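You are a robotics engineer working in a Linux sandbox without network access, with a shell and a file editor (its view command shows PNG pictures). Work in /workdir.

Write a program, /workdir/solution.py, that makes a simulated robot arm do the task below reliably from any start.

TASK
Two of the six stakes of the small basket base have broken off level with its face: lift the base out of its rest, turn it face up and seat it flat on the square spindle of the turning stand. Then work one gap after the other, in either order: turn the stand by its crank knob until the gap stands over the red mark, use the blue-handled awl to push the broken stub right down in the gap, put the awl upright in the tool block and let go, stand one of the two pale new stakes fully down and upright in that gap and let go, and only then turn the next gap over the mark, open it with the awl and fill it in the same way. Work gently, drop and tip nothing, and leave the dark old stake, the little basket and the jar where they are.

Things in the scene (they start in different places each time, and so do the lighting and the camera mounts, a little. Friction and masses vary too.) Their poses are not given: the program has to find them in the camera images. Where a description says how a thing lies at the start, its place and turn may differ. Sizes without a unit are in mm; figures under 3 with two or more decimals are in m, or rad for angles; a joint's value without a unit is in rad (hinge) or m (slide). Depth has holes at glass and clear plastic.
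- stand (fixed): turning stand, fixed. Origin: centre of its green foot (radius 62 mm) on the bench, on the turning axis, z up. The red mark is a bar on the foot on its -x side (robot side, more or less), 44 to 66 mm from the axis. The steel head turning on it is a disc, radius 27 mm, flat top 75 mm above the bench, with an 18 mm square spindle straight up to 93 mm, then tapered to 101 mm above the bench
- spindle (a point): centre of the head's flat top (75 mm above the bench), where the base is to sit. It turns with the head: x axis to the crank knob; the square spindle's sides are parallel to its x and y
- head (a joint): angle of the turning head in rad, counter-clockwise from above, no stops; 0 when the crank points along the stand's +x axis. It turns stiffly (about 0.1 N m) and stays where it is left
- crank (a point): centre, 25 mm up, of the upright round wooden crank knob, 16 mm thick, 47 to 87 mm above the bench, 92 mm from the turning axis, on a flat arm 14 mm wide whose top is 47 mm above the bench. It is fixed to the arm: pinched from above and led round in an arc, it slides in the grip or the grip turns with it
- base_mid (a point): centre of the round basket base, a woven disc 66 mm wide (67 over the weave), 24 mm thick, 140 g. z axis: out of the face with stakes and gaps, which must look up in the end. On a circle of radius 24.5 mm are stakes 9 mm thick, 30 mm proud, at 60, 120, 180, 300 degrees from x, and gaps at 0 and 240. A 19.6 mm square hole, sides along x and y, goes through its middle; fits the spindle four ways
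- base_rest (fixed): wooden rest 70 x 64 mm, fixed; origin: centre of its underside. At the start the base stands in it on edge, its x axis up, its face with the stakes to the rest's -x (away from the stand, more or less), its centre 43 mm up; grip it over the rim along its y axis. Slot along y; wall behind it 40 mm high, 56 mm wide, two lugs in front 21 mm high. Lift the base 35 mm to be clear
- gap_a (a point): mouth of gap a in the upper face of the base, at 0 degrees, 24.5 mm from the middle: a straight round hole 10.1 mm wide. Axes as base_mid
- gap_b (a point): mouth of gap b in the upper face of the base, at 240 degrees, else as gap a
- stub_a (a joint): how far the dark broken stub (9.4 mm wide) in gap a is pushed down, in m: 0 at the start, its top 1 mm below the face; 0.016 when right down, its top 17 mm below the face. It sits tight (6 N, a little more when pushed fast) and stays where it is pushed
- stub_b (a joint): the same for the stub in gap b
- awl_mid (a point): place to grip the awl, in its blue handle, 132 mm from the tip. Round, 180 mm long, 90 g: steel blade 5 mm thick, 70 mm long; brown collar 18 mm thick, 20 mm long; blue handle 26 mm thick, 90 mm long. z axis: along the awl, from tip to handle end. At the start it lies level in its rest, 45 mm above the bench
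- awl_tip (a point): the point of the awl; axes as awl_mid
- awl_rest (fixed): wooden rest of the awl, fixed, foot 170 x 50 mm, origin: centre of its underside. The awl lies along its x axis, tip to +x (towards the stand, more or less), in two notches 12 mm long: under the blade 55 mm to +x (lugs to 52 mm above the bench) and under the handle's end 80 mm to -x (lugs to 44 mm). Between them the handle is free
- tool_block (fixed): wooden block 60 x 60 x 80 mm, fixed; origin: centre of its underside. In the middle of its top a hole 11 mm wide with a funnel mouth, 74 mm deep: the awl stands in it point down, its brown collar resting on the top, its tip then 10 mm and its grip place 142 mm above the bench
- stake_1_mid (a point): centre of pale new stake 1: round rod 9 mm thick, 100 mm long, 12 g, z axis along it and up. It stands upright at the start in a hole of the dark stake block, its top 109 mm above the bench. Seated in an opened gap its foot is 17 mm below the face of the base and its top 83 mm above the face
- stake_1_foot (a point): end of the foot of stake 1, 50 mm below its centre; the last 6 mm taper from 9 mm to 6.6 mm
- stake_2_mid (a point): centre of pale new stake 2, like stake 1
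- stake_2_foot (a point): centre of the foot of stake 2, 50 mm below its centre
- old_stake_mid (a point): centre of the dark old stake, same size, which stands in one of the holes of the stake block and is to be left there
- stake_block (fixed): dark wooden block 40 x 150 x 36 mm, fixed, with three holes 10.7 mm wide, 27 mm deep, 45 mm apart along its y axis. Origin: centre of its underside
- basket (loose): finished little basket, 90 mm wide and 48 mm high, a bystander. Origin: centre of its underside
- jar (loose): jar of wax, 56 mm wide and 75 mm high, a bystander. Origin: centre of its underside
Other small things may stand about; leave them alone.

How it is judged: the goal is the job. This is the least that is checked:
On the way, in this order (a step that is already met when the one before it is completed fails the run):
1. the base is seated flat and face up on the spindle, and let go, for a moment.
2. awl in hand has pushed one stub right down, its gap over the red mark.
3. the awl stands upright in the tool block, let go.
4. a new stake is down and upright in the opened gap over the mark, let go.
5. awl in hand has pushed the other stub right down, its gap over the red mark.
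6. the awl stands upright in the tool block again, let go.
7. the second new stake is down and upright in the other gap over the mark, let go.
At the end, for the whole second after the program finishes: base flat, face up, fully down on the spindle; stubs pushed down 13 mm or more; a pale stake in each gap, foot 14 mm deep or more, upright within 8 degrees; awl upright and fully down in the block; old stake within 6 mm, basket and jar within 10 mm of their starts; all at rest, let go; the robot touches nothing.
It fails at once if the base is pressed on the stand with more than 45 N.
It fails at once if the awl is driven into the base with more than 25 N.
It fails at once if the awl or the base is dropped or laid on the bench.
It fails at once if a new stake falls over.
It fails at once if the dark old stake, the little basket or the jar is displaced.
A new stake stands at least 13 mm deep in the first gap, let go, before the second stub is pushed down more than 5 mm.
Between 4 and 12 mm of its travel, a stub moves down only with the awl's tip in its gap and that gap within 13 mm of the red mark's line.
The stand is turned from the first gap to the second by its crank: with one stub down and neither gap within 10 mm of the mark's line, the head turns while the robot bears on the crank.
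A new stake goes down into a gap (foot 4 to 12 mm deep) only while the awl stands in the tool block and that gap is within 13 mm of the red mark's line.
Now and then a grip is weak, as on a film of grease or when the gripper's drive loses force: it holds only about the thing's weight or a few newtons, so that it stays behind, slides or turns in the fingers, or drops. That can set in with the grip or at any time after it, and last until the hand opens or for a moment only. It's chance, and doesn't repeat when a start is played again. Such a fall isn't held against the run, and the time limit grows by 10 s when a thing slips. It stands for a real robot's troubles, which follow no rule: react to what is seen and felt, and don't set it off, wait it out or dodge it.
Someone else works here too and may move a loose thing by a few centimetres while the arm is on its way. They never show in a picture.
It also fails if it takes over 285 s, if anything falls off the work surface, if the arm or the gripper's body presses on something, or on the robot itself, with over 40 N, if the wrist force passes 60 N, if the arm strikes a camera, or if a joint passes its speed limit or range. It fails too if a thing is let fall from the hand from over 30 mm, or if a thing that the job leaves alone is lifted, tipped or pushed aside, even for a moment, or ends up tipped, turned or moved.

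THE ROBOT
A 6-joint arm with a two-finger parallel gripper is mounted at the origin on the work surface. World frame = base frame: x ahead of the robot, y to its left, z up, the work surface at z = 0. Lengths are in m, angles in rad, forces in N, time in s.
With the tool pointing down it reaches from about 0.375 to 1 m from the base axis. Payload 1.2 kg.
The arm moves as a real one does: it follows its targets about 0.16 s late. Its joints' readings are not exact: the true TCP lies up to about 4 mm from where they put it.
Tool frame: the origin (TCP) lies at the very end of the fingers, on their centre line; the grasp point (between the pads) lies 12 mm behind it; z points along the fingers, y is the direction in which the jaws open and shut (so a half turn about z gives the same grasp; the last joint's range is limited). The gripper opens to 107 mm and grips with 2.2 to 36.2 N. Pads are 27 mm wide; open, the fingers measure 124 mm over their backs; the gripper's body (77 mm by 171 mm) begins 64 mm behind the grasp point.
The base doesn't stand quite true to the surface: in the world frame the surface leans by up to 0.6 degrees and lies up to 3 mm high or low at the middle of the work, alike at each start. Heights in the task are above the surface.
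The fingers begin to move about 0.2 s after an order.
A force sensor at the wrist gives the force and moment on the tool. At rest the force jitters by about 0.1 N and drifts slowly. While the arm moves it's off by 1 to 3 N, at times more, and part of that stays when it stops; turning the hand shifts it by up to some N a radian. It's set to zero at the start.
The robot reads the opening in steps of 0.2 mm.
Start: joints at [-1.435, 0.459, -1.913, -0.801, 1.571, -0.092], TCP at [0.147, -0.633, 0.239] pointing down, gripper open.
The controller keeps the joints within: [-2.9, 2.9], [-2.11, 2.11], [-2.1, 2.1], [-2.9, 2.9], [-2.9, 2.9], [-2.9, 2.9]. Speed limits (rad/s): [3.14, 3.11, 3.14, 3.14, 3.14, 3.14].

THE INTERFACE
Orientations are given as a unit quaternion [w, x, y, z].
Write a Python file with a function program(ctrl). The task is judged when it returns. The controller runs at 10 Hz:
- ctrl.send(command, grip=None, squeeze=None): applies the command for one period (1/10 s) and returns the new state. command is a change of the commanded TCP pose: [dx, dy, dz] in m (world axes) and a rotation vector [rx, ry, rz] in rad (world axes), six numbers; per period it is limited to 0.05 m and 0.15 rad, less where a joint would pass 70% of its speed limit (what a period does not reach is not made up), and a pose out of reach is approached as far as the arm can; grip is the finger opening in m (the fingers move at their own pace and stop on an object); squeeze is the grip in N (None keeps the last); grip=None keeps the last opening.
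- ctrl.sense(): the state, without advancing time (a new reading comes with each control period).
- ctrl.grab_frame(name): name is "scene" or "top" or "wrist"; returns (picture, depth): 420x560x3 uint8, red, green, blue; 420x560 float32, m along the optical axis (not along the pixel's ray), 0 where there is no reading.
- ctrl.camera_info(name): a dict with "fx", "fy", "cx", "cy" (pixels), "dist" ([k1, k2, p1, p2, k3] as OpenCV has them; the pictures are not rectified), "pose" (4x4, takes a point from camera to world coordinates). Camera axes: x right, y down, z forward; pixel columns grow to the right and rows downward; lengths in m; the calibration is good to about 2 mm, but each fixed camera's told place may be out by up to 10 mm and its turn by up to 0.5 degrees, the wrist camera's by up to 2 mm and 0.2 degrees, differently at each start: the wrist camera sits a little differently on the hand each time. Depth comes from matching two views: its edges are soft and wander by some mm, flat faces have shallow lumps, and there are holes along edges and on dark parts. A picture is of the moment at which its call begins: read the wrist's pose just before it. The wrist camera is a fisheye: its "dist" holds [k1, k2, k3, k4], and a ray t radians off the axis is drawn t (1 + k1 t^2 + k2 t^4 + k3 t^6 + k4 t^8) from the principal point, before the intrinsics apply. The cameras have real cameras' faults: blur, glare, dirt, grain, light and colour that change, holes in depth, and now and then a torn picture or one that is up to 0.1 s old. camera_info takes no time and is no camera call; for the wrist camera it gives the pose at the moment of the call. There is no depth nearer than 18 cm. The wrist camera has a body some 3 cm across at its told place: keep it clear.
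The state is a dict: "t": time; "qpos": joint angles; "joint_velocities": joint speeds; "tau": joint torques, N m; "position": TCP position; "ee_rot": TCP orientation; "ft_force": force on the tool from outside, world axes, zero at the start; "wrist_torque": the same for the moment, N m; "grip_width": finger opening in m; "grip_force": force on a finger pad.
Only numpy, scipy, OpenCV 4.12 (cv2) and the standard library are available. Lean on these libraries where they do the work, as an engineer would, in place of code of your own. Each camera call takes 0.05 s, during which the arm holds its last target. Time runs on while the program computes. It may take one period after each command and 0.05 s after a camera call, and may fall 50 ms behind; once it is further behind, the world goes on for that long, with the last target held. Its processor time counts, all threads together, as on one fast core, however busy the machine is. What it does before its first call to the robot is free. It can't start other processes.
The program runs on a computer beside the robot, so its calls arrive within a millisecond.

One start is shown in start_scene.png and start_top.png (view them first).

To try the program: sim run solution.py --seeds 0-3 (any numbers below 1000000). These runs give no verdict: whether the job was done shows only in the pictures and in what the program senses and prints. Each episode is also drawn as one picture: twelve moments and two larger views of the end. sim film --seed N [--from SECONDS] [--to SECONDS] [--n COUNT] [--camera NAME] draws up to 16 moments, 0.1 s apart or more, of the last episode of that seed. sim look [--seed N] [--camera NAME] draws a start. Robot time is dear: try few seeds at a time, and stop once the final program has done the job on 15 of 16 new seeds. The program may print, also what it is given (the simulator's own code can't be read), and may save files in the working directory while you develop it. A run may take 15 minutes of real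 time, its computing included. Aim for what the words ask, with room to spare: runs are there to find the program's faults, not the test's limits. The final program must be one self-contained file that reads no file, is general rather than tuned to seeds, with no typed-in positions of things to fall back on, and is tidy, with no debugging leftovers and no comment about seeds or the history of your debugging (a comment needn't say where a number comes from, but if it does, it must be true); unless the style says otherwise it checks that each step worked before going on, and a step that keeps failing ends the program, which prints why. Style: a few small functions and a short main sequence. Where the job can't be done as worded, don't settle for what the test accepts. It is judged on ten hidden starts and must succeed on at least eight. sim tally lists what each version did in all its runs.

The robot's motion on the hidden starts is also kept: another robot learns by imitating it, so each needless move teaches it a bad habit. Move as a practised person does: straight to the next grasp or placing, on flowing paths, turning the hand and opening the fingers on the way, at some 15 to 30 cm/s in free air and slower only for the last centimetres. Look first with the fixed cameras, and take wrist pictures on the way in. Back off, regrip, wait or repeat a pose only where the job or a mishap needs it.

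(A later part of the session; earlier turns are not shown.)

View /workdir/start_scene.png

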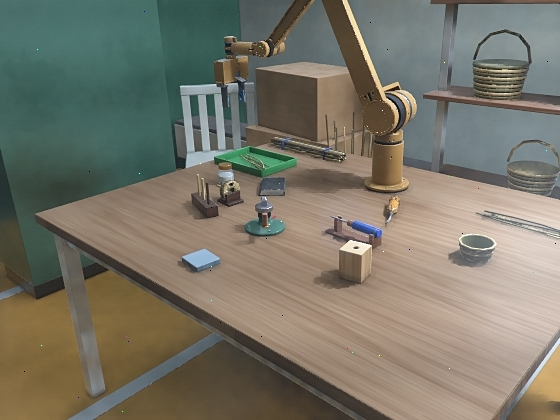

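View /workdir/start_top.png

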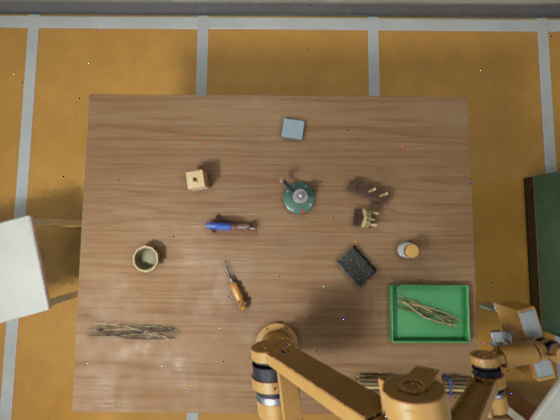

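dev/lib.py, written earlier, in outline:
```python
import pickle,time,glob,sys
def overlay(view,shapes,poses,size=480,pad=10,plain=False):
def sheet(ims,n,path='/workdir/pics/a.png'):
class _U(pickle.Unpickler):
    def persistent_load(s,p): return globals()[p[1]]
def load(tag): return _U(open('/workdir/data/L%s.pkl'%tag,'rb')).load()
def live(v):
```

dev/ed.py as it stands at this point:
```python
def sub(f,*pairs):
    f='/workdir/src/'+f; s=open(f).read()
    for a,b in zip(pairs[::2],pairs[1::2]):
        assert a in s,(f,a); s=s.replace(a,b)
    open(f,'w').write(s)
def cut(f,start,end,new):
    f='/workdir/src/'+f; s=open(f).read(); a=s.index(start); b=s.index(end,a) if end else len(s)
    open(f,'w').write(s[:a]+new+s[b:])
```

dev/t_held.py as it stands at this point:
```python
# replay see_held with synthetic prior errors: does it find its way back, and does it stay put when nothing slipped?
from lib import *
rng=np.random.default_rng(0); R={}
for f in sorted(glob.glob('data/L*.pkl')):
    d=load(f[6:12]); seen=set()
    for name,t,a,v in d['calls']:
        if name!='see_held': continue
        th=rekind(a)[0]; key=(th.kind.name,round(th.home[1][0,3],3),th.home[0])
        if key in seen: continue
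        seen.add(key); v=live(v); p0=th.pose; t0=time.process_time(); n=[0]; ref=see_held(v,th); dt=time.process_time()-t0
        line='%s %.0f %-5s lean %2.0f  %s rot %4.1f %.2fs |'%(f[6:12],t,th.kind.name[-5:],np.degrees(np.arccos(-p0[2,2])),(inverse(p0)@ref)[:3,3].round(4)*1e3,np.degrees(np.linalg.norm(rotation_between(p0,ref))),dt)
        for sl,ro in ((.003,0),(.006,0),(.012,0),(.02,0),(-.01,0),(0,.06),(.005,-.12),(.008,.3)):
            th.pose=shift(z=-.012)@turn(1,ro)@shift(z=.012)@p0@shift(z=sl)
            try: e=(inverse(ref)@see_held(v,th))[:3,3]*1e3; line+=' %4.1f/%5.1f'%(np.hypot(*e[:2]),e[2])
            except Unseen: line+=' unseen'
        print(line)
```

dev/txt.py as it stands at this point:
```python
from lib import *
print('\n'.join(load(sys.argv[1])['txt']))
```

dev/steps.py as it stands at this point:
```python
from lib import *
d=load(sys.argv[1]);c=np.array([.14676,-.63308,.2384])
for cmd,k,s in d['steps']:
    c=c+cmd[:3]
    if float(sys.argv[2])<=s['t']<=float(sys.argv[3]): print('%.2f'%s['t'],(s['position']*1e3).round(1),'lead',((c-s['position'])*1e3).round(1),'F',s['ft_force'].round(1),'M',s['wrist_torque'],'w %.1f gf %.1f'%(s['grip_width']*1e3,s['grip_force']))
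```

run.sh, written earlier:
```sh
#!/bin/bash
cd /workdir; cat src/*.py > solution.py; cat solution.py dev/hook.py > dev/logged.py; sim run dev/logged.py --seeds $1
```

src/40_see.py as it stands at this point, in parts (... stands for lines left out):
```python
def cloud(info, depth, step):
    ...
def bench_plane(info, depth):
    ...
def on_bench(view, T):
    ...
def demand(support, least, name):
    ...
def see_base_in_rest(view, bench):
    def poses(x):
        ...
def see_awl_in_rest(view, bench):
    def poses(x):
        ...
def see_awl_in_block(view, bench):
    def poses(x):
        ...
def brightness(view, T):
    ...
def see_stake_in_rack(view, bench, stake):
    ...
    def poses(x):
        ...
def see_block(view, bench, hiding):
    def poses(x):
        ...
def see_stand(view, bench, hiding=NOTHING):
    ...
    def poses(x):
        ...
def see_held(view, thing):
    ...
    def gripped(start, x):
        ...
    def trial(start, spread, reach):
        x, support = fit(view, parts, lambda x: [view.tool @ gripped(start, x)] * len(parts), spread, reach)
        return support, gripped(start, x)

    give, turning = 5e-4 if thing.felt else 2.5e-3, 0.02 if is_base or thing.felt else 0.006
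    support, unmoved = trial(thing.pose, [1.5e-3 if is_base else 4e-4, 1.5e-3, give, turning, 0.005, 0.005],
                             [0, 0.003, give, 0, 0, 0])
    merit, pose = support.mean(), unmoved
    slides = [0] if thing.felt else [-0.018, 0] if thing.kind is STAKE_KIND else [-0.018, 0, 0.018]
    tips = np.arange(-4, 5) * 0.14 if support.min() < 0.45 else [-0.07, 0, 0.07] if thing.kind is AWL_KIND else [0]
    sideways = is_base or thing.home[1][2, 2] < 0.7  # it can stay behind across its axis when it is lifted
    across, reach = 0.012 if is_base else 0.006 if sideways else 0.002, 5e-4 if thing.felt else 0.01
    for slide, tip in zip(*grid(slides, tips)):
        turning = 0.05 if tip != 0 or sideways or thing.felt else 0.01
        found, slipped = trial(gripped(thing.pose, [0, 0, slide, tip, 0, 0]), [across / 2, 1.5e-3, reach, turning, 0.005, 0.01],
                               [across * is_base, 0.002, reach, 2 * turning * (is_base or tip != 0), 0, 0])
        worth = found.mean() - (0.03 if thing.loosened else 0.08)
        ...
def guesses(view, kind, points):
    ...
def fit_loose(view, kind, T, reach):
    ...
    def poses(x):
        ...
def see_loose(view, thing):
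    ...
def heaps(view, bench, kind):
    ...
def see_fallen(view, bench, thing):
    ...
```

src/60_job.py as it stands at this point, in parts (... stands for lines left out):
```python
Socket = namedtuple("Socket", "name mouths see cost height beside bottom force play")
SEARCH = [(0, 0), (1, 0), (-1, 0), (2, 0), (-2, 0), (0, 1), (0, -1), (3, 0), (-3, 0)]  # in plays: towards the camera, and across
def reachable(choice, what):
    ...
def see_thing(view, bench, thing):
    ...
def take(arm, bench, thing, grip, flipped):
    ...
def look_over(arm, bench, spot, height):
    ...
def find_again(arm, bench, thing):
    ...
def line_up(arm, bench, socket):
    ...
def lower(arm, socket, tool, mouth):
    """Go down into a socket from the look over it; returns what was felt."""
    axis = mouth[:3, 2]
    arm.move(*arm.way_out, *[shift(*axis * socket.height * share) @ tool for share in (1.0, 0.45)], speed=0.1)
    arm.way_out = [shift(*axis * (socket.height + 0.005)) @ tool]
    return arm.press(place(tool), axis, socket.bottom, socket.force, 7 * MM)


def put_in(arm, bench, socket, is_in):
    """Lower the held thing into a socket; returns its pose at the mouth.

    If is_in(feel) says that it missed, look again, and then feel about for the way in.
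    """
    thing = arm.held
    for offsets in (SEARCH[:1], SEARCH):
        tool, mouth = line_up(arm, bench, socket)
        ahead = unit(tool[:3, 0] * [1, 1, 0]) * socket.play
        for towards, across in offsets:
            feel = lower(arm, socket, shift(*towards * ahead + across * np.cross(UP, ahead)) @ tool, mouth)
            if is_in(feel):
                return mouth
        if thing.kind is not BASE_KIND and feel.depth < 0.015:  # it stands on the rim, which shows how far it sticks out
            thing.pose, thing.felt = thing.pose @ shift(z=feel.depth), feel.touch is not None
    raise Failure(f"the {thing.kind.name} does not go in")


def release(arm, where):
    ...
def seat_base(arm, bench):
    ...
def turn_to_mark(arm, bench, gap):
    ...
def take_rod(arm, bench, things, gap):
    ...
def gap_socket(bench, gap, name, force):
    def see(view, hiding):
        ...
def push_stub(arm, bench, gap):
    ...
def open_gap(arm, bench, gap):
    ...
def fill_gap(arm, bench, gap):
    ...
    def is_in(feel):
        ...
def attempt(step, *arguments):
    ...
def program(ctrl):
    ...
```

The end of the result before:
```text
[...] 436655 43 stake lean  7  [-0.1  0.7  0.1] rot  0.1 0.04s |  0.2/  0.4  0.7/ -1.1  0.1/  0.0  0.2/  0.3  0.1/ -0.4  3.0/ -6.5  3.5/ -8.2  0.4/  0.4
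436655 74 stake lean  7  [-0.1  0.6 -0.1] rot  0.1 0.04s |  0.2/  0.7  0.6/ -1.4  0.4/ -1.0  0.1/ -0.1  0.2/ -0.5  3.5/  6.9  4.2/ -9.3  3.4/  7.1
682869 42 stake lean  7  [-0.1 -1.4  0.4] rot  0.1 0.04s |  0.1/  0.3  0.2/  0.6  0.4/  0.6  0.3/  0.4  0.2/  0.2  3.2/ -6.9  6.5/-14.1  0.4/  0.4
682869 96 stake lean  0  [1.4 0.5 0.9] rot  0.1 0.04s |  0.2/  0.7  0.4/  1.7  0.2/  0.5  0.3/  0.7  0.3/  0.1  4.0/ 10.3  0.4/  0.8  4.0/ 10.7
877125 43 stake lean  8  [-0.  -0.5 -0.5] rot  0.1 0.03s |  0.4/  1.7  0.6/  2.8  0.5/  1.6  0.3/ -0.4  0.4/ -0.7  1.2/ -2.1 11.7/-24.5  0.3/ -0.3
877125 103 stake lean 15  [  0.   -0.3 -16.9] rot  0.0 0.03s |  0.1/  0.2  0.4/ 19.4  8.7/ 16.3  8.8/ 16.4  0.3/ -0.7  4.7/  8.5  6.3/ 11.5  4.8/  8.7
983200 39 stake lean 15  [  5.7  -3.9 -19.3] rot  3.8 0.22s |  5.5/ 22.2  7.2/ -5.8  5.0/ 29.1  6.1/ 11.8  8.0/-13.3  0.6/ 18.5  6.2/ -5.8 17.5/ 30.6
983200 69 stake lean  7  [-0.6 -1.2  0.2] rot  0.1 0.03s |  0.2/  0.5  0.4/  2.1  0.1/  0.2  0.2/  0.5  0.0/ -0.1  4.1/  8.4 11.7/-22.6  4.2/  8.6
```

```bash
cd /workdir/dev; export OMP_NUM_THREADS=1; python - <<'E'
from lib import *
import lib
d=load('877125'); c=[c for c in d['calls'] if c[0]=='see_held' and c[1]>100][0]; th=rekind(c[2])[0]; v=live(c[3])
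F=[]; f0=lib.fit
def g(view,shapes,po,*a): x,s=f0(view,shapes,po,*a); F.append((po(x),x,s)); return x,s
lib.fit=g; see_held(v,th)
for p,x,s in F: print(x*1e3,s)
sheet([overlay(v,STAKE_PARTS,p,600,pad=15) for p,x,s in F]+[overlay(v,STAKE_PARTS,F[1][0],600,pad=15,plain=True)],4)
E
```

View /workdir/pics/a.png

```text
[ 0.02 -0.36 -0.3  -1.14  0.32 -0.08] [0.86 0.64]
[ 0.09 -0.34  1.12 -0.18 -0.32  0.42] [0.74 0.95]
[ 0.11 -0.33 -0.46 -2.07  0.3  -0.31] [0.86 0.64]
```

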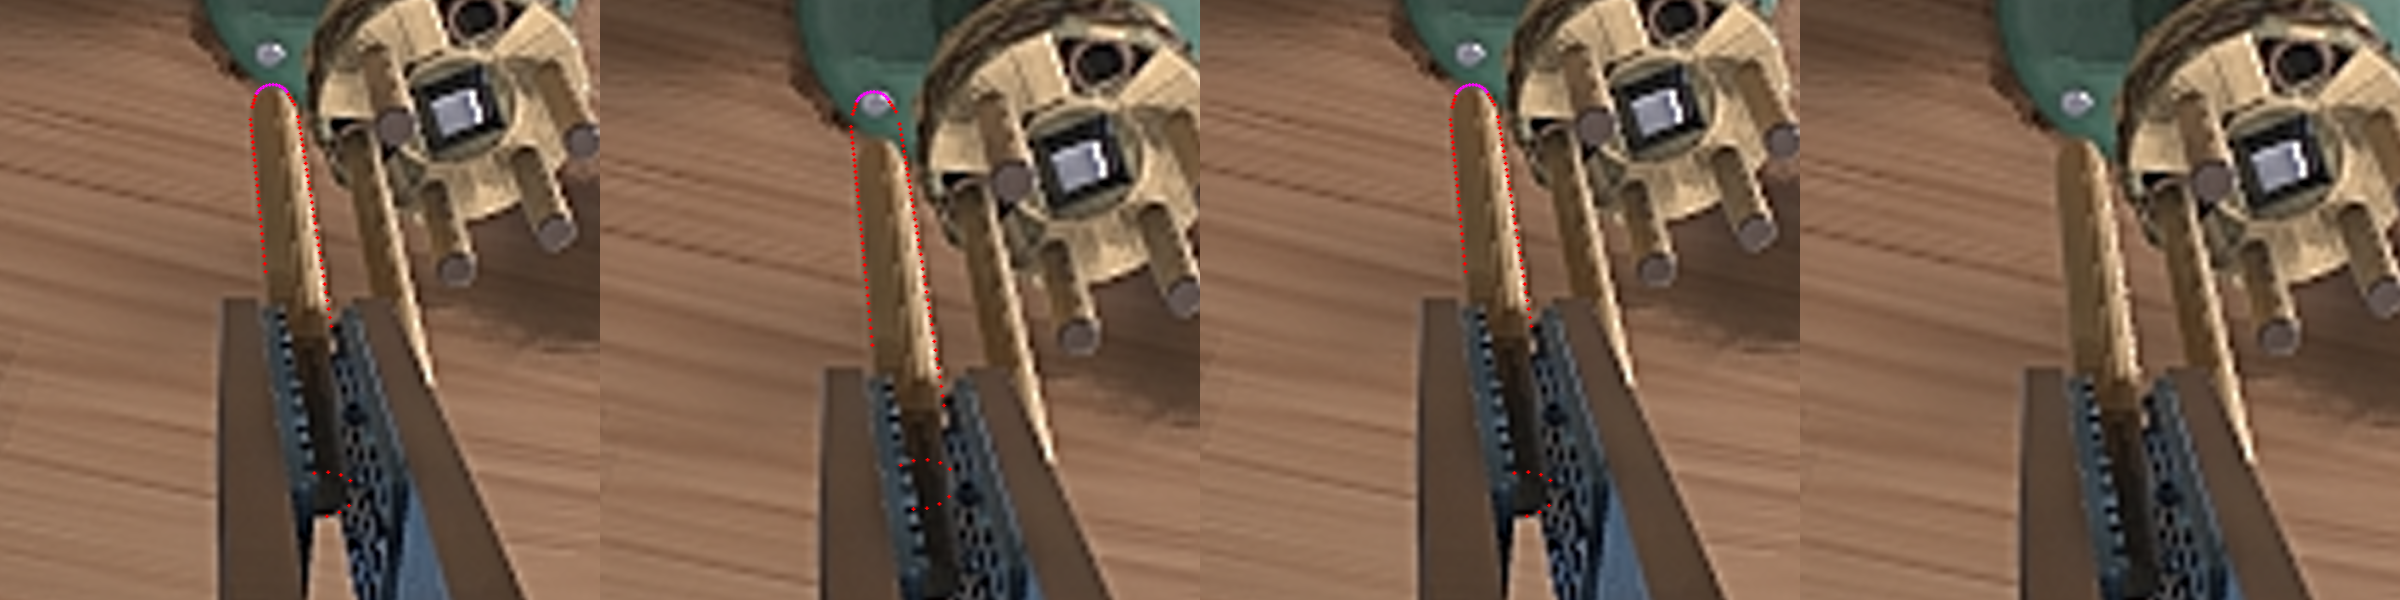

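```bash
cd /workdir/dev; export OMP_NUM_THREADS=1; python - <<'E'
from ed import *
sub('40_see.py','        return support, gripped(start, x)','        return np.minimum(support, 0.39 + 0.4 * support), gripped(start, x)  # one very clear part makes up for no other',
'0.03 if thing.loosened else 0.08','0.04 if thing.loosened else 0.07')
sub('60_job.py','socket.force, 7 * MM)','socket.force, (20 if arm.held.kind is STAKE_KIND else 7) * MM)',
'thing.kind is not BASE_KIND and feel.depth < 0.015:','thing.kind is not BASE_KIND and feel.depth < 0.025 and feel.touch is not None:',
'thing.pose @ shift(z=feel.depth), feel.touch is not None','thing.pose @ shift(z=feel.depth), True')
E
cd ..; python dev/t_held.py 2>&1 | sort -k3,3 -s | cut -c1-170; echo '{"405936":[[4,13,17,"grip",0.02]],"983200":[[4,24,27,"grip",0.02]],"173386":[[3,5,8,"squeeze",2.2],[4,45,48,"grip",0.02]]}' > dev/inject.json; dev/run.sh 9-11
```

```text
056923 28 awl   lean 50  [-0.2 -0.2 -0.6] rot  0.1 0.15s |  0.0/  0.1  0.2/ -0.2  0.2/ -0.2  0.2/ -0.1  0.2/ -0.1  0.3/ -0.1  0.1/ -0.1  0.2/ -0.2
056923 61 awl   lean 15  [-0.1  0.5  0.1] rot  0.1 0.16s |  0.0/  0.1  0.2/  0.8  0.2/  0.3  0.1/ -0.0  0.0/ -0.1  0.1/ -0.0  0.1/ -0.2  0.0/ -0.0
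173386 36 awl   lean 55  [ 0.5 -1.8 -0. ] rot  0.2 0.15s |  0.0/  0.0  0.3/  0.1  0.1/  0.1  0.1/  0.1  0.4/  0.1  0.6/  0.1  0.5/  0.1  1.0/  0.1
173386 66 awl   lean 30  [-1.3 -0.2  0.4] rot  0.2 0.15s |  0.0/  0.2  0.1/  0.8  0.5/  0.2  0.5/  0.2  0.5/  0.1  0.3/  0.2  2.6/ -5.8  1.0/ -0.0
224507 23 awl   lean 50  [ 0.4 -1.5 -0.3] rot  0.3 0.16s |  0.0/  0.1  0.1/  0.1  0.3/  0.1  0.3/  0.1  0.3/  0.1  0.5/  0.0  0.4/  0.1  0.1/  0.1
224507 53 awl   lean  0  [-0.  -1.2  0.2] rot  0.3 0.17s |  0.1/  0.3  0.7/  2.9  0.0/ -0.2  0.0/ -0.0  0.0/ -0.3  0.0/ -0.1  0.1/ -0.2  0.0/ -0.5
405936 26 awl   lean 70  [-4.8  1.5 -0. ] rot  0.8 0.15s |  0.0/  0.0  5.1/  3.4  0.3/ -0.1  0.3/ -0.1  1.6/  0.5  1.4/  1.1  0.3/ -0.1  0.8/ -0.2
436655 25 awl   lean 65  [ 0.1 -1.3 -0.3] rot  0.1 0.15s |  0.1/  0.1  0.5/  0.1  0.6/  0.1  0.5/  0.1  0.5/  0.1  0.2/  0.0  0.0/  0.0  0.6/  0.1
436655 58 awl   lean 30  [-0.4 -0.  -0.3] rot  0.2 0.15s |  0.0/  0.2  0.2/  2.1  1.2/  0.4  1.4/  0.0  1.2/  0.2  0.4/  0.2  0.6/ -0.2  0.7/  0.2
682869 26 awl   lean 50  [ 0.5 -1.3 -0.6] rot  0.2 0.15s |  0.0/  0.9  1.7/  0.8  3.3/  2.7  1.6/  0.9  1.2/  0.9  1.4/  0.9  1.6/  0.9  1.9/  0.8
682869 56 awl   lean  0  [ 1.2  1.4 -3.3] rot  0.1 0.44s |  0.6/ -1.5  0.5/ -1.2  0.4/ -1.7  0.5/ -1.2  0.5/ -1.2  0.5/ -1.4  0.4/ -1.5  0.5/ -1.2
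682869 70 awl   lean  0  [0.1 0.2 2. ] rot  0.5 0.16s |  0.1/  0.4  0.1/  0.8  0.1/  0.4  0.1/  0.5  0.2/  0.7  0.0/  0.8  0.1/  0.7  0.1/  0.0
877125 26 awl   lean 70  [-0.1 -0.7 -0.2] rot  0.1 0.47s |  0.0/  0.1  0.3/ -0.3  0.3/ -0.3  0.3/ -0.3  0.3/ -0.3  7.6/  0.7 16.2/  0.9 32.3/  4.4
877125 87 awl   lean 15  [ 0.1  0.  -0.4] rot  0.3 0.16s |  0.3/  0.7  1.0/  3.6  0.1/  0.4  0.1/ -0.2  0.1/ -0.0  0.1/  0.2  0.1/  0.4  0.0/  0.2
983200 23 awl   lean 50  [ 0.3 -0.4  0. ] rot  0.2 0.15s |  0.1/  0.3  0.4/ -0.0  0.8/  0.3  0.8/  0.3  0.8/  0.3  0.9/  0.3  0.8/  0.3  1.1/  0.2
983200 53 awl   lean 30  [ 0.5 -1.5  0.6] rot  0.2 0.16s |  0.0/  0.1  0.1/  0.3  0.9/  0.2  0.9/  0.3  0.8/  0.2  0.4/  0.1  0.7/  0.3  0.9/  0.2
056923 10 base  lean 75  [ 0.4 -0.6 -0.7] rot  0.3 0.06s |  0.1/  0.0  0.1/ -0.0  0.1/ -0.0  0.2/ -0.0  0.1/ -0.0  0.2/ -0.0  0.1/ -0.0  0.1/ -0.0
173386 20 base  lean 35  [0.4 2.3 1.1] rot  0.4 0.08s |  0.1/  0.1  0.4/  0.2  0.5/  0.2  0.5/  0.0  0.4/  0.2  0.2/ -0.6  0.5/  0.2  0.5/  0.2
224507 8 base  lean 45  [ 0.6 -1.6  0.4] rot  0.3 0.07s |  0.0/  0.0  0.1/  0.0  0.0/  0.0  0.0/  0.0  0.1/  0.0  0.1/ -0.5  0.0/  0.0  0.1/  0.0
405936 10 base  lean 55  [-0.5  0.1 -0.3] rot  0.6 0.06s |  0.3/  0.8  0.3/  0.3  0.2/ -0.1  0.3/ -0.1  1.0/  0.3  0.7/ -0.4  0.5/  1.7  0.3/  0.3
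436655 10 base  lean 60  [-10.9  -0.8   1.7] rot  3.4 0.42s |  0.3/  0.1  0.0/ -0.0  0.0/  0.0  0.5/  0.1  0.0/ -0.0  0.0/ -0.0  0.0/ -0.0  0.4/  0.0
682869 8 base  lean 45  [-1.1 -1.8 -0.5] rot  0.6 0.50s |  1.0/  1.6  5.0/  3.8  5.1/  1.8  2.6/  1.3  5.2/  3.8  1.8/  1.2  5.0/  3.8  4.6/  1.7
877125 10 base  lean 45  [-2.  -0.4  1.1] rot  0.5 0.07s |  0.1/  0.0  5.4/ -1.1  1.0/ -0.0  5.4/ -1.1  5.0/ -1.1  1.3/  0.1  4.9/ -1.1  5.3/ -1.1
983200 8 base  lean 35  [ 0.4 -1.9  1.5] rot  0.5 0.08s |  0.2/  0.1  0.3/  0.2  0.6/  0.2  0.6/  0.2  0.6/  0.2  0.3/ -0.3  1.0/ -0.6  0.6/  0.3
056923 43 stake lean  0  [-0.3  0.3 -0.5] rot  0.0 0.22s |  0.2/  1.4  0.2/  0.3  0.3/  0.4  0.1/  0.2  0.0/ -0.2  4.2/ 10.4  2.9/ -9.2  2.5/ -8.1
056923 77 stake lean  7  [ 0.6  0.5 -0.1] rot  0.1 0.04s |  0.1/  0.4  0.4/  1.7  0.1/  0.1  0.2/  0.3  0.1/ -0.2  3.9/  8.1  4.1/ -9.2  4.0/  8.2
173386 51 stake lean  7  [-0.4  0.8  0.4] rot  0.0 0.04s |  0.1/  0.3  0.1/  0.1  0.1/ -0.1  0.0/  0.0  0.1/ -0.2  4.1/  8.0  0.1/  0.0  5.9/ 12.0
224507 38 stake lean 22  [-1.2 -0.6  0.1] rot  0.0 0.04s |  0.1/  0.3  0.6/ -1.0  0.6/ -0.9  0.5/ -0.8  0.6/ -1.0  4.5/  6.1 11.3/-15.8  5.8/  7.7
224507 68 stake lean 22  [-0.3 -1.5  1.1] rot  0.1 0.04s |  0.2/  0.5  0.5/  1.2  0.5/ -0.6  0.4/ -0.4  0.5/ -0.7  4.6/  6.6 10.6/-14.4  8.7/ 12.2
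436655 43 stake lean  7  [-0.1  0.7  0.1] rot  0.1 0.03s |  0.2/  0.4  0.7/ -1.1  0.1/  0.0  0.2/  0.3  0.1/ -0.4  3.0/ -6.5  3.5/ -8.2  0.4/  0.4
436655 74 stake lean  7  [-0.1  0.6 -0.1] rot  0.1 0.04s |  0.2/  0.7  0.6/ -1.4  0.4/ -1.0  0.1/ -0.1  0.2/ -0.5  3.5/  6.9  4.2/ -9.3  3.4/  7.1
682869 42 stake lean  7  [-0.1 -1.4  0.4] rot  0.1 0.04s |  0.1/  0.3  0.2/  0.6  0.4/  0.6  0.3/  0.4  0.2/  0.2  4.0/  7.6  6.5/-14.1  0.4/  0.4
682869 96 stake lean  0  [1.4 0.5 0.9] rot  0.1 0.04s |  0.2/  0.7  0.4/  1.7  0.2/  0.5  0.3/  0.7  0.2/  0.3  4.0/ 10.3  1.6/ -5.1  4.0/ 10.7
877125 43 stake lean  8  [-0.  -0.5 -0.5] rot  0.1 0.04s |  0.4/  1.7  0.6/  2.8  0.5/  1.6  0.3/ -0.4  0.4/ -0.7  4.6/ 10.2 11.7/-24.5  3.6/  8.1
877125 103 stake lean 15  [ 0.  -0.4 -0.3] rot  0.1 0.04s |  0.2/  1.0  0.5/  2.8  0.5/  1.6  0.2/ -0.2  0.3/-17.3  4.8/ -8.1  4.5/ -8.1 20.1/ 19.9
983200 39 stake lean 15  [  5.7  -3.9 -19.3] rot  3.8 0.23s |  5.5/ 22.2  7.2/ -5.8  5.0/ 29.1  6.1/ 11.8  8.0/-13.3  0.6/ 18.5  6.2/ -5.8 17.5/ 30.6
983200 69 stake lean  7  [-0.6 -1.2  0.2] rot  0.1 0.03s |  0.2/  0.5  0.4/  2.1  0.1/  0.2  0.2/  0.5  0.0/ -0.1  4.1/  8.4 11.7/-22.6  4.2/  8.6
seed 9: ran (84.57 s, 1.32 s of it while the program computed)
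  peaks (forces smoothed over 0.04 s; joint_speed as a share of its limit): {'wrist_N': 18.23, 'joint_speed': 0.51}
  printed:
    74.5 fill_gap: the new stake slipped out of the fingers
    83.3 Both gaps are filled.
    [base_in_rest x2] [held x4] base:28.9/25.1(3,19N) [held x10] awl:17.5/0.0(1,14N) [held x10] awl:68.5/68.5(2,9N) [held x3] stake:1.0/0.6(1,7N) [held x2] stake:16.2/16.0(2,9N) [held x10] awl:18.5/1.1(1,14N) [held x10] awl:69.1/69.1(2,9N) [held x3] stake:16.6/16.5(1,8N)
    LOG 983200 weak 10 74.0:0.6N/8.2 74.1:0.3N/8.2 74.2:0.3N/8.5 74.3:0.3N/8.2 74.4:0.3N/8.0 74.5:0.0N/1.8 74.6:0.0N/0.5 74.7:0.0N/0.5
seed 10: ran (47.81 s, 1.41 s of it while the program computed)
  peaks (forces smoothed over 0.04 s; joint_speed as a share of its limit): {'wrist_N': 14.57, 'joint_speed': 0.45}
  printed:
    45.0 fill_gap: the new stake slipped out of the fingers
    46.2 Stopped: no grasp of the new stake is within reach and clear of other things
    [base_in_rest x2] [held x28] base:0.7/0.1(3,15N) [held x4] base:26.3/26.2(6,14N) [held x10] awl:17.4/0.0(2,14N) [held x10] awl:69.5/69.5(2,12N) [fallen x6]
    LOG 405936 weak 15 6.8:7.1N/66.0 6.9:3.7N/66.0 7.0:3.6N/66.0 7.1:3.6N/66.0 44.5:0.0N/17.4 44.6:0.0N/19.7 44.7:0.0N/19.9 44.8:0.0N/19.9
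seed 11: ran (80.97 s, 1.02 s of it while the program computed)
  peaks (forces smoothed over 0.04 s; joint_speed as a share of its limit): {'wrist_N': 15.83, 'joint_speed': 0.45}
  printed:
    79.7 Both gaps are filled.
    [base_in_rest x2] [held x4] base:26.0/26.0(6,17N) [held x10] awl:17.1/-0.2(1,16N) [held x10] awl:68.7/68.7(3,10N) [held x3] stake:23.3/23.3(1,12N) [held x10] awl:18.6/1.1(1,14N) [held x10] awl:69.4/69.4(2,11N) [held x3] stake:16.4/16.4(0,10N)
    LOG 173386 weak 0
seed 9 drawn, picture: /workdir/pics/film_76_9.png
seed 10 drawn, picture: /workdir/pics/film_76_10.png
seed 11 drawn, picture: /workdir/pics/film_76_11.png
3 run
```

```bash
cd /workdir; export OMP_NUM_THREADS=1; cat dev/inject.json; python dev/txt.py 173386 | sed -n 14,24p;  python dev/txt.py 983200 | sed -n 4,26p;  python dev/txt.py 405936 | sed -n 4,30p; python dev/steps.py 983200 10 11.8; python - <<'E'
import sys; sys.path.insert(0,'dev')
from lib import *
for tag in ('173386','983200'):
    d=load(tag); print([(round(s['t'],1),k['grip']) for (_,k,s),(_,k0,_) in zip(d['steps'][1:],d['steps']) if k.get('grip')==0 and k0.get('grip')!=0])
E
```

```text
{"405936":[[4,13,17,"grip",0.02]],"983200":[[4,24,27,"grip",0.02]],"173386":[[3,5,8,"squeeze",2.2],[4,45,48,"grip",0.02]]}
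33.8   see_held [-0.06  0.19 -0.02  1.38  0.75 -0.85] [0.98 0.87 0.75]
33.8   see_held [-0.56  0.14  0.14 69.    0.32 -1.1 ] [0.98 0.87 0.75]
33.8   see_block [ -4.    -6.35   0.13 -92.94] [0.82 0.  ]
37.3 press awl:68.7/68.7(3,10N)
40.3   see_stake_in_rack [ -6.07   1.62   0.05 -71.38  -3.17  -1.93] [0.71 0.78 0.71 0.76]
43.3   see_held [ 0.04  1.07  0.4  -0.09 -1.68  0.32] [0.9  0.61]
43.3   see_held [ 0.16  1.08  0.29 -0.22 -1.58  1.15] [0.91 0.61]
43.3   see_stand [ -0.33  -1.36   0.     4.82   0.04  -0.16 -11.4 ] [0.71 0.85 0.  ]
47.1 press stake:23.3/23.3(1,12N)
49.2   see_stand [  0.07  -1.37  -0.03  11.61  -0.01  -0.   -13.04] [0.66 0.73 0.  ]
55.3   see_awl_in_block [ 6.61 -6.5   0.21  8.55  0.05 -0.84  2.27  2.46] [0.84 0.   0.86 0.69]
8.3   see_held [-0.72  1.87  1.58  8.4   2.23  2.16] [0.75 0.85]
8.3   see_held [-1.12  1.88  1.71 10.49  2.18  6.18] [0.73 0.89]
8.3   see_stand [-6.31  0.55 -0.41 -5.83  0.    0.    0.  ] [0.65 0.   0.  ]
11.4 press base:28.9/25.1(3,19N)
14.3   see_stand [ 3.3   0.21  0.22  6.11 -0.13 -0.01 20.92] [0.57 0.7  0.  ]
19.7   see_awl_in_rest [ -5.94  -8.33   0.05 -25.33] [0.53 0.63 0.64]
23.9   see_held [-0.08  0.75  0.11  1.6   1.5  -1.81] [0.93 0.84 0.72]
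23.9   see_held [-0.62  0.74  0.36  3.15  0.81 -3.79] [0.93 0.84 0.69]
23.9   see_stand [ -2.53  -1.67   0.02 -32.24   0.01  -0.02 -10.43] [0.61 0.81 0.  ]
27.4 press awl:17.5/0.0(1,14N)
29.5   see_held [-0.11 -0.04  0.02  2.6   0.62 -0.78] [0.98 0.82 0.77]
29.5   see_held [ -0.03   0.01   0.23 -61.62   0.46  -2.46] [0.98 0.82 0.78]
29.5   see_block [ -7.17 -11.96   0.01  22.59] [0.82 0.  ]
33.0 press awl:68.5/68.5(2,9N)
35.9   see_stake_in_rack [ -6.53  -3.45   0.02 -42.99   1.41   2.54] [0.45 0.82 0.76 0.79]
40.3   see_held [-0.01  1.47 -0.03 -0.15  0.02 -0.04] [0.9  0.72]
40.3   see_held [-0.06  1.47  0.02 -0.46  0.01 -0.17] [0.9  0.71]
40.3   see_stand [  0.73   1.54  -0.06  -0.91   0.01  -0.03 -10.15] [0.68 0.77 0.  ]
42.4 press stake:1.0/0.6(1,7N)
45.6   see_held [-0.05  0.07 -0.09  3.45 -0.14 -0.05] [0.87 0.71]
45.6   see_held [-0.27  0.04 -0.09  1.09 -0.26 -0.16] [0.9  0.71]
45.6   see_stand [ 0.8  -0.01 -0.03  7.21  0.05 -0.01 -4.28] [0.71 0.77 0.  ]
48.6 press stake:16.2/16.0(2,9N)
10.3   see_held [ 0.03 -0.14  0.83  2.47 -0.73 -1.23] [0.46 0.29]
10.3   see_held [ 17.97  -0.04   1.55 -86.25   0.94   1.4 ] [0.72 0.69]
10.3   see_stand [ -2.29   4.1   -0.14 -13.74   0.     0.     0.  ] [0.67 0.   0.  ]
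12.4 press base:0.7/0.1(3,15N)
13.4   see_held [ 1.3  -0.05  0.14 -5.38  0.85  0.34] [0.77 0.62]
13.4   see_held [  4.18   0.05   0.11 -47.52   1.02  -0.29] [0.78 0.68]
13.4   see_stand [ 0.01 -0.   -0.1   1.23  0.    0.    0.  ] [0.69 0.   0.  ]
16.6 press base:26.3/26.2(6,14N)
19.9   see_stand [  2.67  -3.03  -0.1   -8.2   -0.1    0.13 -13.09] [0.78 0.84 0.  ]
25.0   see_awl_in_rest [ -0.43 -11.27   0.05 -13.54] [0.28 0.73 0.68]
29.1   see_held [-0.04 -0.1  -0.73  1.    0.43 -1.34] [0.86 0.84 0.76]
29.1   see_held [-2.01 -0.46 -0.52 58.97 -0.18  1.12] [0.87 0.84 0.79]
29.1   see_stand [  0.75  -1.01   0.09 -12.7   -0.09  -0.07   0.65] [0.62 0.69 0.  ]
32.8 press awl:17.4/0.0(2,14N)
34.9   see_held [-0.03 -0.05 -0.14  0.19 -0.05  0.04] [0.9  0.87 0.85]
34.9   see_held [ -2.08  -0.4    0.16 -11.37  -0.25   2.44] [0.9  0.87 0.84]
34.9   see_block [-1.73 -8.12  0.13 -0.32] [0.63 0.  ]
38.5 press awl:69.5/69.5(2,12N)
41.9   see_stake_in_rack [-1.51  0.05 -0.09  6.04 -3.08 -1.53] [0.64 0.86 0.68 0.97]
45.0 fill_gap: the new stake slipped out of the fingers
46.2   see_fallen [ 0.45 -1.35 -0.13  7.14  6.81  1.99] [0.71 0.89]
46.2   see_fallen [ 0.35 -1.26 -0.05  7.22  0.29 -2.09] [0.74 0.95]
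46.2 Stopped: no grasp of the new stake is within reach and clear of other things
10.07 [643.9  31.7  91.3] lead [-0.   0.2 -1.9] F [-0.4  0.1 -1.5] M [-0.29 -0.45 -0.01] w 65.7 gf 28.1
10.17 [643.8  31.8  90.1] lead [-0.   0.1 -2.2] F [-0.5  0.2 -1.2] M [-0.3  -0.46  0.01] w 65.7 gf 28.1
10.27 [643.9  31.8  88.7] lead [-0.1  0.1 -2.9] F [ 0.   0.2 -1.7] M [-0.3  -0.44 -0.01] w 65.7 gf 28.1
10.37 [643.9  31.8  86.9] lead [-0.1  0.2 -4. ] F [ 0.1  0.4 -1.6] M [-0.3  -0.45  0.  ] w 65.7 gf 28.1
10.47 [643.9  31.8  84.3] lead [-0.2  0.2 -5.5] F [-0.3  0.6 -1.8] M [-0.29 -0.45  0.  ] w 65.7 gf 28.1
10.57 [643.8  31.8  80.8] lead [-0.1  0.2 -5.6] F [-0.3  0.7 -1.6] M [-0.3  -0.45  0.01] w 65.7 gf 28.1
10.67 [643.6  31.8  77. ] lead [ 0.   0.1 -4. ] F [ 0.1  0.1 -2.2] M [-0.26 -0.49 -0.03] w 65.7 gf 28.1
10.77 [643.6  31.9  74.1] lead [ 0.   0.1 -2.5] F [-0.1 -0.  -1.3] M [-0.26 -0.5  -0.03] w 65.7 gf 28.1
10.87 [643.6  31.9  72.4] lead [ 0.   0.1 -1.9] F [ 0.4  0.  -1.2] M [-0.27 -0.47 -0.02] w 65.7 gf 28.1
10.97 [643.9  31.9  71.6] lead [-0.3  0.2 -2.3] F [-0.9 -0.2  2.8] M [-0.06  0.01  0.08] w 65.7 gf 28.1
11.07 [644.2  31.8  70.8] lead [-0.6  0.2 -3.1] F [-0.8 -0.4  2.4] M [-0.15 -0.04  0.09] w 65.7 gf 28.1
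11.17 [644.4  31.8  69.3] lead [-0.8  0.2 -3.2] F [ 0.2 -0.6  2.8] M [-0.14 -0.17  0.04] w 65.7 gf 28.1
11.27 [644.3  31.8  67.8] lead [-0.7  0.2 -3.2] F [-3.3 -2.4 16.9] M [0.46 1.66 0.42] w 65.7 gf 30.0
11.37 [644.5  31.9  67.8] lead [-1.2 -0.1 -2.4] F [-3.6 -1.1 17.8] M [0.56 1.89 0.34] w 65.7 gf 30.0
11.47 [644.7  32.   67.8] lead [-0.1 -0.  -0. ] F [-3.5 -0.5 16.8] M [0.53 1.79 0.28] w 65.7 gf 30.0
11.57 [644.7  31.9  67.8] lead [-0.1 -0.  -0. ] F [-2.1  0.1  9.3] M [0.23 0.88 0.14] w 65.7 gf 30.0
11.67 [644.1  32.   67.3] lead [ 0.4 -0.   0.5] F [-0.5  0.1 -0.3] M [-0.2  -0.33 -0.01] w 78.8 gf 0.0
11.77 [644.1  32.   67.2] lead [ 0.4 -0.   0.5] F [-0.2  0.1 -0.2] M [-0.21 -0.32 -0.  ] w 88.6 gf 0.0
[(4.9, 0.0), (16.8, 0.0), (24.7, 0.0), (25.6, 0.0), (41.4, 0.0), (50.1, 0.0), (56.6, 0.0), (73.1, 0.0)]
[(4.9, 0.0), (15.2, 0.0), (20.9, 0.0), (37.0, 0.0), (37.9, 0.0), (52.1, 0.0), (58.4, 0.0), (73.5, 0.0), (76.6, 0.0)]
```

```bash
cd /workdir; export OMP_NUM_THREADS=1; python dev/steps.py 173386 45.2 47.4;python dev/steps.py 983200 36.8 38.4;  cd dev; python - <<'E'
from lib import *
d=load('405936')
name,t,a,v=[c for c in d['calls'] if c[0]=='see_fallen'][0]
bench,th=rekind(a); r=see_fallen(live(v),bench,th); print(r); th.where,th.pose=r
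pitch,hold,spins,_=rod_grips(th,False); pitch=pitch[:,None];hold=hold[:,None]
grips=shift(z=hold) @ grasp(spins + np.pi * (pitch > 0), pitch)
print(pitch[::3,0]/DEG)
for fl in (0,1):
    c,q=pick_strain(bench,th,grips,fl); print(c.min(1).round(0).reshape(-1,3).T)
    posts=bench.posts(th); c,q=strain(above(bench.mouth(th.gap) @ shift(z=hold) @ grasp(YAWS, pitch), 0.045, -GAP_DEPTH, 0.045), fl, posts, finger_balls(.024), posts); print(c.min(1).round(0).reshape(-1,3).T)
print(rod_option(bench,[th],th.gap,True,d['steps'][-1][2]['qpos']))
cv2.imwrite('../pics/a.png',v.picture[...,::-1])
E
```

View /workdir/pics/a.png

```text
45.27 [522.1 -83.1 166. ] lead [-0.   0.2 -2.1] F [-0.7 -0.1 -0.1] M [-0.05  0.08 -0.  ] w 7.8 gf 12.0
45.37 [522.1 -83.1 164.8] lead [-0.1  0.2 -2.1] F [-0.4 -0.2  1.7] M [-0.05  0.05 -0.01] w 7.8 gf 12.0
45.47 [522.2 -83.1 163.7] lead [-0.1  0.2 -2.2] F [-0.4  0.1  1.7] M [-0.04  0.08 -0.01] w 7.8 gf 12.0
45.57 [522.1 -83.  162.4] lead [-0.1  0.2 -2.1] F [-0.3 -0.2  1.4] M [-0.04  0.07 -0.01] w 7.8 gf 12.0
45.67 [522.1 -83.  161.1] lead [-0.1  0.2 -2.1] F [-0.3  0.1  1.3] M [-0.06  0.06 -0.01] w 7.8 gf 12.0
45.77 [522.1 -83.  159.7] lead [-0.1  0.2 -2.6] F [-0.9 -0.3  1.2] M [-0.06  0.06 -0.  ] w 7.8 gf 12.0
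45.87 [522.1 -83.  158.1] lead [-0.1  0.2 -3.6] F [-0.2  0.   0.2] M [-0.09  0.09 -0.01] w 7.8 gf 12.0
45.97 [522.  -83.  155.7] lead [-0.   0.2 -4.2] F [-0.7  0.3 -0.1] M [-0.09  0.11 -0.  ] w 7.8 gf 12.0
46.07 [522.  -82.9 152.9] lead [-0.   0.2 -3.3] F [-0.   0.2  0.5] M [-0.1   0.09 -0.01] w 7.8 gf 12.0
46.17 [521.9 -82.9 150.6] lead [ 0.   0.2 -2.2] F [ 0.  -0.2  0.2] M [-0.11  0.08 -0.  ] w 7.8 gf 12.0
46.27 [521.9 -82.9 149.1] lead [ 0.   0.2 -1.8] F [-0.4 -0.3  0.3] M [-0.1   0.1  -0.01] w 7.8 gf 12.0
46.37 [521.9 -82.9 147.9] lead [ 0.   0.2 -1.9] F [-0.7  0.   0.4] M [-0.08  0.11  0.  ] w 7.8 gf 12.0
46.47 [521.9 -82.8 146.7] lead [-0.   0.2 -1.9] F [-0.6 -0.   0. ] M [-0.08  0.12 -0.01] w 7.8 gf 12.0
46.57 [521.9 -82.8 145.5] lead [-0.   0.2 -1.9] F [-0.5  0.2 -0.1] M [-0.08  0.11 -0.01] w 7.8 gf 12.0
46.67 [521.9 -82.8 144.3] lead [-0.   0.2 -1.9] F [-0.4 -0.1  0.6] M [-0.09  0.1  -0.  ] w 7.8 gf 12.0
46.77 [521.9 -82.8 143.1] lead [-0.   0.2 -1.9] F [-0.4 -0.2  0.3] M [-0.08  0.11 -0.  ] w 7.8 gf 12.0
46.87 [521.9 -82.8 141.9] lead [-0.   0.2 -1.9] F [-0.8 -0.  -0.2] M [-0.1   0.12 -0.01] w 7.8 gf 12.0
46.97 [521.8 -82.7 141.5] lead [ 0.   0.1 -2.7] F [-0.6 -0.2  8.9] M [-0.06 -0.05 -0.01] w 7.8 gf 12.0
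47.07 [521.8 -82.6 141.5] lead [ 0.1  0.  -1.9] F [-0.7 -0.5 11.9] M [-0.05 -0.1  -0.01] w 7.8 gf 12.0
47.17 [521.8 -82.6 141.5] lead [-0. -0.  0.] F [-0.5 -0.4 12. ] M [-0.05 -0.1  -0.02] w 7.8 gf 12.0
47.27 [521.7 -82.6 141.5] lead [ 0.1 -0.1 -0. ] F [-0.2 -0.6  8.8] M [-0.11 -0.12 -0.02] w 7.8 gf 12.0
47.37 [521.9 -82.7 141.2] lead [-0.1  0.   0.3] F [-0.6  0.3  0.6] M [-0.04  0.08 -0.01] w 19.5 gf 0.0
36.81 [ 678.6 -207.4   86.9] lead [ -1.2   0.9 -10.5] F [-0.1  0.6 -0.7] M [-0.04 -0.08 -0.01] w 24.0 gf 0.0
36.91 [ 677.6 -207.    79.4] lead [-0.5  0.7 -6.1] F [ 0.4  0.  -0.2] M [-0.05 -0.09 -0.  ] w 24.0 gf 0.0
37.01 [ 677.1 -206.8   75.2] lead [-0.   0.4 -1.8] F [-0.4 -0.1 -0.1] M [-0.04 -0.08 -0.  ] w 24.0 gf 0.0
37.11 [ 677.1 -206.8   73.9] lead [ 0.   0.4 -0.6] F [-0.2  0.2 -0.1] M [-0.05 -0.09 -0.  ] w 24.0 gf 0.0
37.21 [ 677.3 -206.8   74. ] lead [-0.2  0.5 -0.6] F [-0.3  0.2  0.2] M [-0.04 -0.08 -0.  ] w 11.0 gf 0.0
37.31 [ 677.3 -206.6   74. ] lead [-0.2  0.3 -0.6] F [ 0.3  0.9 -0.1] M [ 0.08 -0.18 -0.01] w 7.8 gf 12.0
37.41 [ 677.3 -206.6   74. ] lead [-0.2  0.2 -0.6] F [0.2 1.1 0.2] M [ 0.1  -0.17 -0.01] w 8.0 gf 5.0
37.51 [ 677.2 -206.7   73.9] lead [-0.1  0.3 -0.5] F [ 0.2 -0.  -0.2] M [-0.01 -0.11  0.  ] w 8.2 gf 0.4
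37.61 [ 677.2 -206.6   73.7] lead [-0.   0.3 -0.3] F [-0.   0.2 -0. ] M [-0.01 -0.11  0.  ] w 8.2 gf 0.3
37.71 [ 677.1 -206.7   73.5] lead [-0.   0.3 -0.2] F [-0.   0.4  0.2] M [-0.05 -0.09  0.  ] w 18.1 gf 0.0
37.81 [ 677.1 -206.6   73.5] lead [ 0.   0.3 -0.1] F [ 0.   0.4 -0.3] M [-0.05 -0.09 -0.  ] w 20.6 gf 0.0
37.91 [ 677.1 -206.6   73.5] lead [-0.   0.2 -0.1] F [-0.1  0.4  0.1] M [-0.05 -0.09 -0.01] w 21.1 gf 0.0
38.01 [ 677.1 -206.5   73.5] lead [-0.   0.2 -0.1] F [-0.2  0.4 -0.2] M [-0.04 -0.09 -0.01] w 21.1 gf 0.0
38.11 [ 677.1 -206.5   73.5] lead [-0.   0.2 -0.1] F [-0.2  0.1  0.1] M [-0.01 -0.12 -0.  ] w 8.0 gf 2.7
38.21 [ 677.2 -206.3   73.5] lead [-0.1 -0.  -0.1] F [ 0.2  0.9 -0.1] M [ 0.06 -0.16 -0.02] w 7.8 gf 12.0
38.31 [ 677.2 -206.3   73.5] lead [-0.1 -0.1  3. ] F [0.3 0.6 0.1] M [ 0.05 -0.15 -0.02] w 7.8 gf 12.0
('bench', array([[ 0.01,  0.8 , -0.6 ,  0.62],
       [-0.01,  0.6 ,  0.8 , -0.18],
       [ 1.  ,  0.  ,  0.01, -0.  ],
       [ 0.  ,  0.  ,  0.  ,  1.  ]]))
[-125. -115. -105.  -95.  -85.  -75.  -65.  -55.  -45.  -35.  -25.   25.   35.   45.   55.   65.   75.   85.]
[[1000. 1000. 1002. 1004. 1009. 2000. 2000. 2000. 2000. 2000. 2000. 2000. 2000. 2000. 2000. 2000. 2000. 1009.]
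 [1000. 1000. 1001. 1003. 1009. 1010. 2000. 2000. 2000. 2000. 2000. 2000. 2000. 2000. 2000. 2000. 1010. 1009.]
 [1001. 1000. 1001. 1002. 1008. 1009. 2000. 2000. 2000. 2000. 2000. 2000. 2000. 2000. 2000. 2000. 1009. 1008.]]
[[1000. 1000.    2.    0.    0.    0.    0.    0.    0.    0.    1.    2.    0.    0.    0.    0.    0. 1000.]
 [1000. 1000. 1000. 1000. 1000. 1000. 1000. 1000. 1000. 1000. 1000. 1000. 1000. 1000. 1000. 1000. 1000. 1000.]
 [1000. 1000. 1000. 1000. 1000. 1000. 1000. 1000. 1000. 1000. 1000. 1000. 1000. 1000. 1000. 1000. 1000. 1000.]]
[[2000. 1003. 1000. 1000. 1000. 1000. 1000. 1001. 1005. 2000. 2000. 2000. 2000. 1005. 1001. 1000. 1000. 1000.]
 [2000. 1004. 1000. 1000. 1000. 1000. 1000. 1000. 1002. 1008. 2000. 2000. 1008. 1002. 1000. 1000. 1000. 1000.]
 [2000. 2000. 1000. 1000. 1000. 1000. 1000. 1000. 1000. 1005. 2000. 2000. 1005. 1000. 1000. 1000. 1000. 1000.]]
[[1000. 1000. 1000. 1000. 1000.    0.    0.    0.    0.    0.    0.    0.    0.    0.    0.    0.    0. 1000.]
 [1000. 1000. 1000. 1000. 1000. 1000. 1000. 1000. 1000. 1000. 1000. 1000. 1000. 1000. 1000. 1000. 1000. 1000.]
 [1000. 1000. 1000. 1000. 1000. 1000. 1000. 1000. 1000. 1000. 1000. 1000. 1000. 1000. 1000. 1000. 1000. 1000.]]
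(np.float64(1003.1023210857494), (<lib.Thing object at 0x7f0c05d6e4c0>, array([[ 0.42,  0.  , -0.91, -0.01],
       [ 0.  , -1.  , -0.  , -0.  ],
       [-0.91,  0.  , -0.42,  0.08],
       [ 0.  ,  0.  ,  0.  ,  1.  ]])))
```

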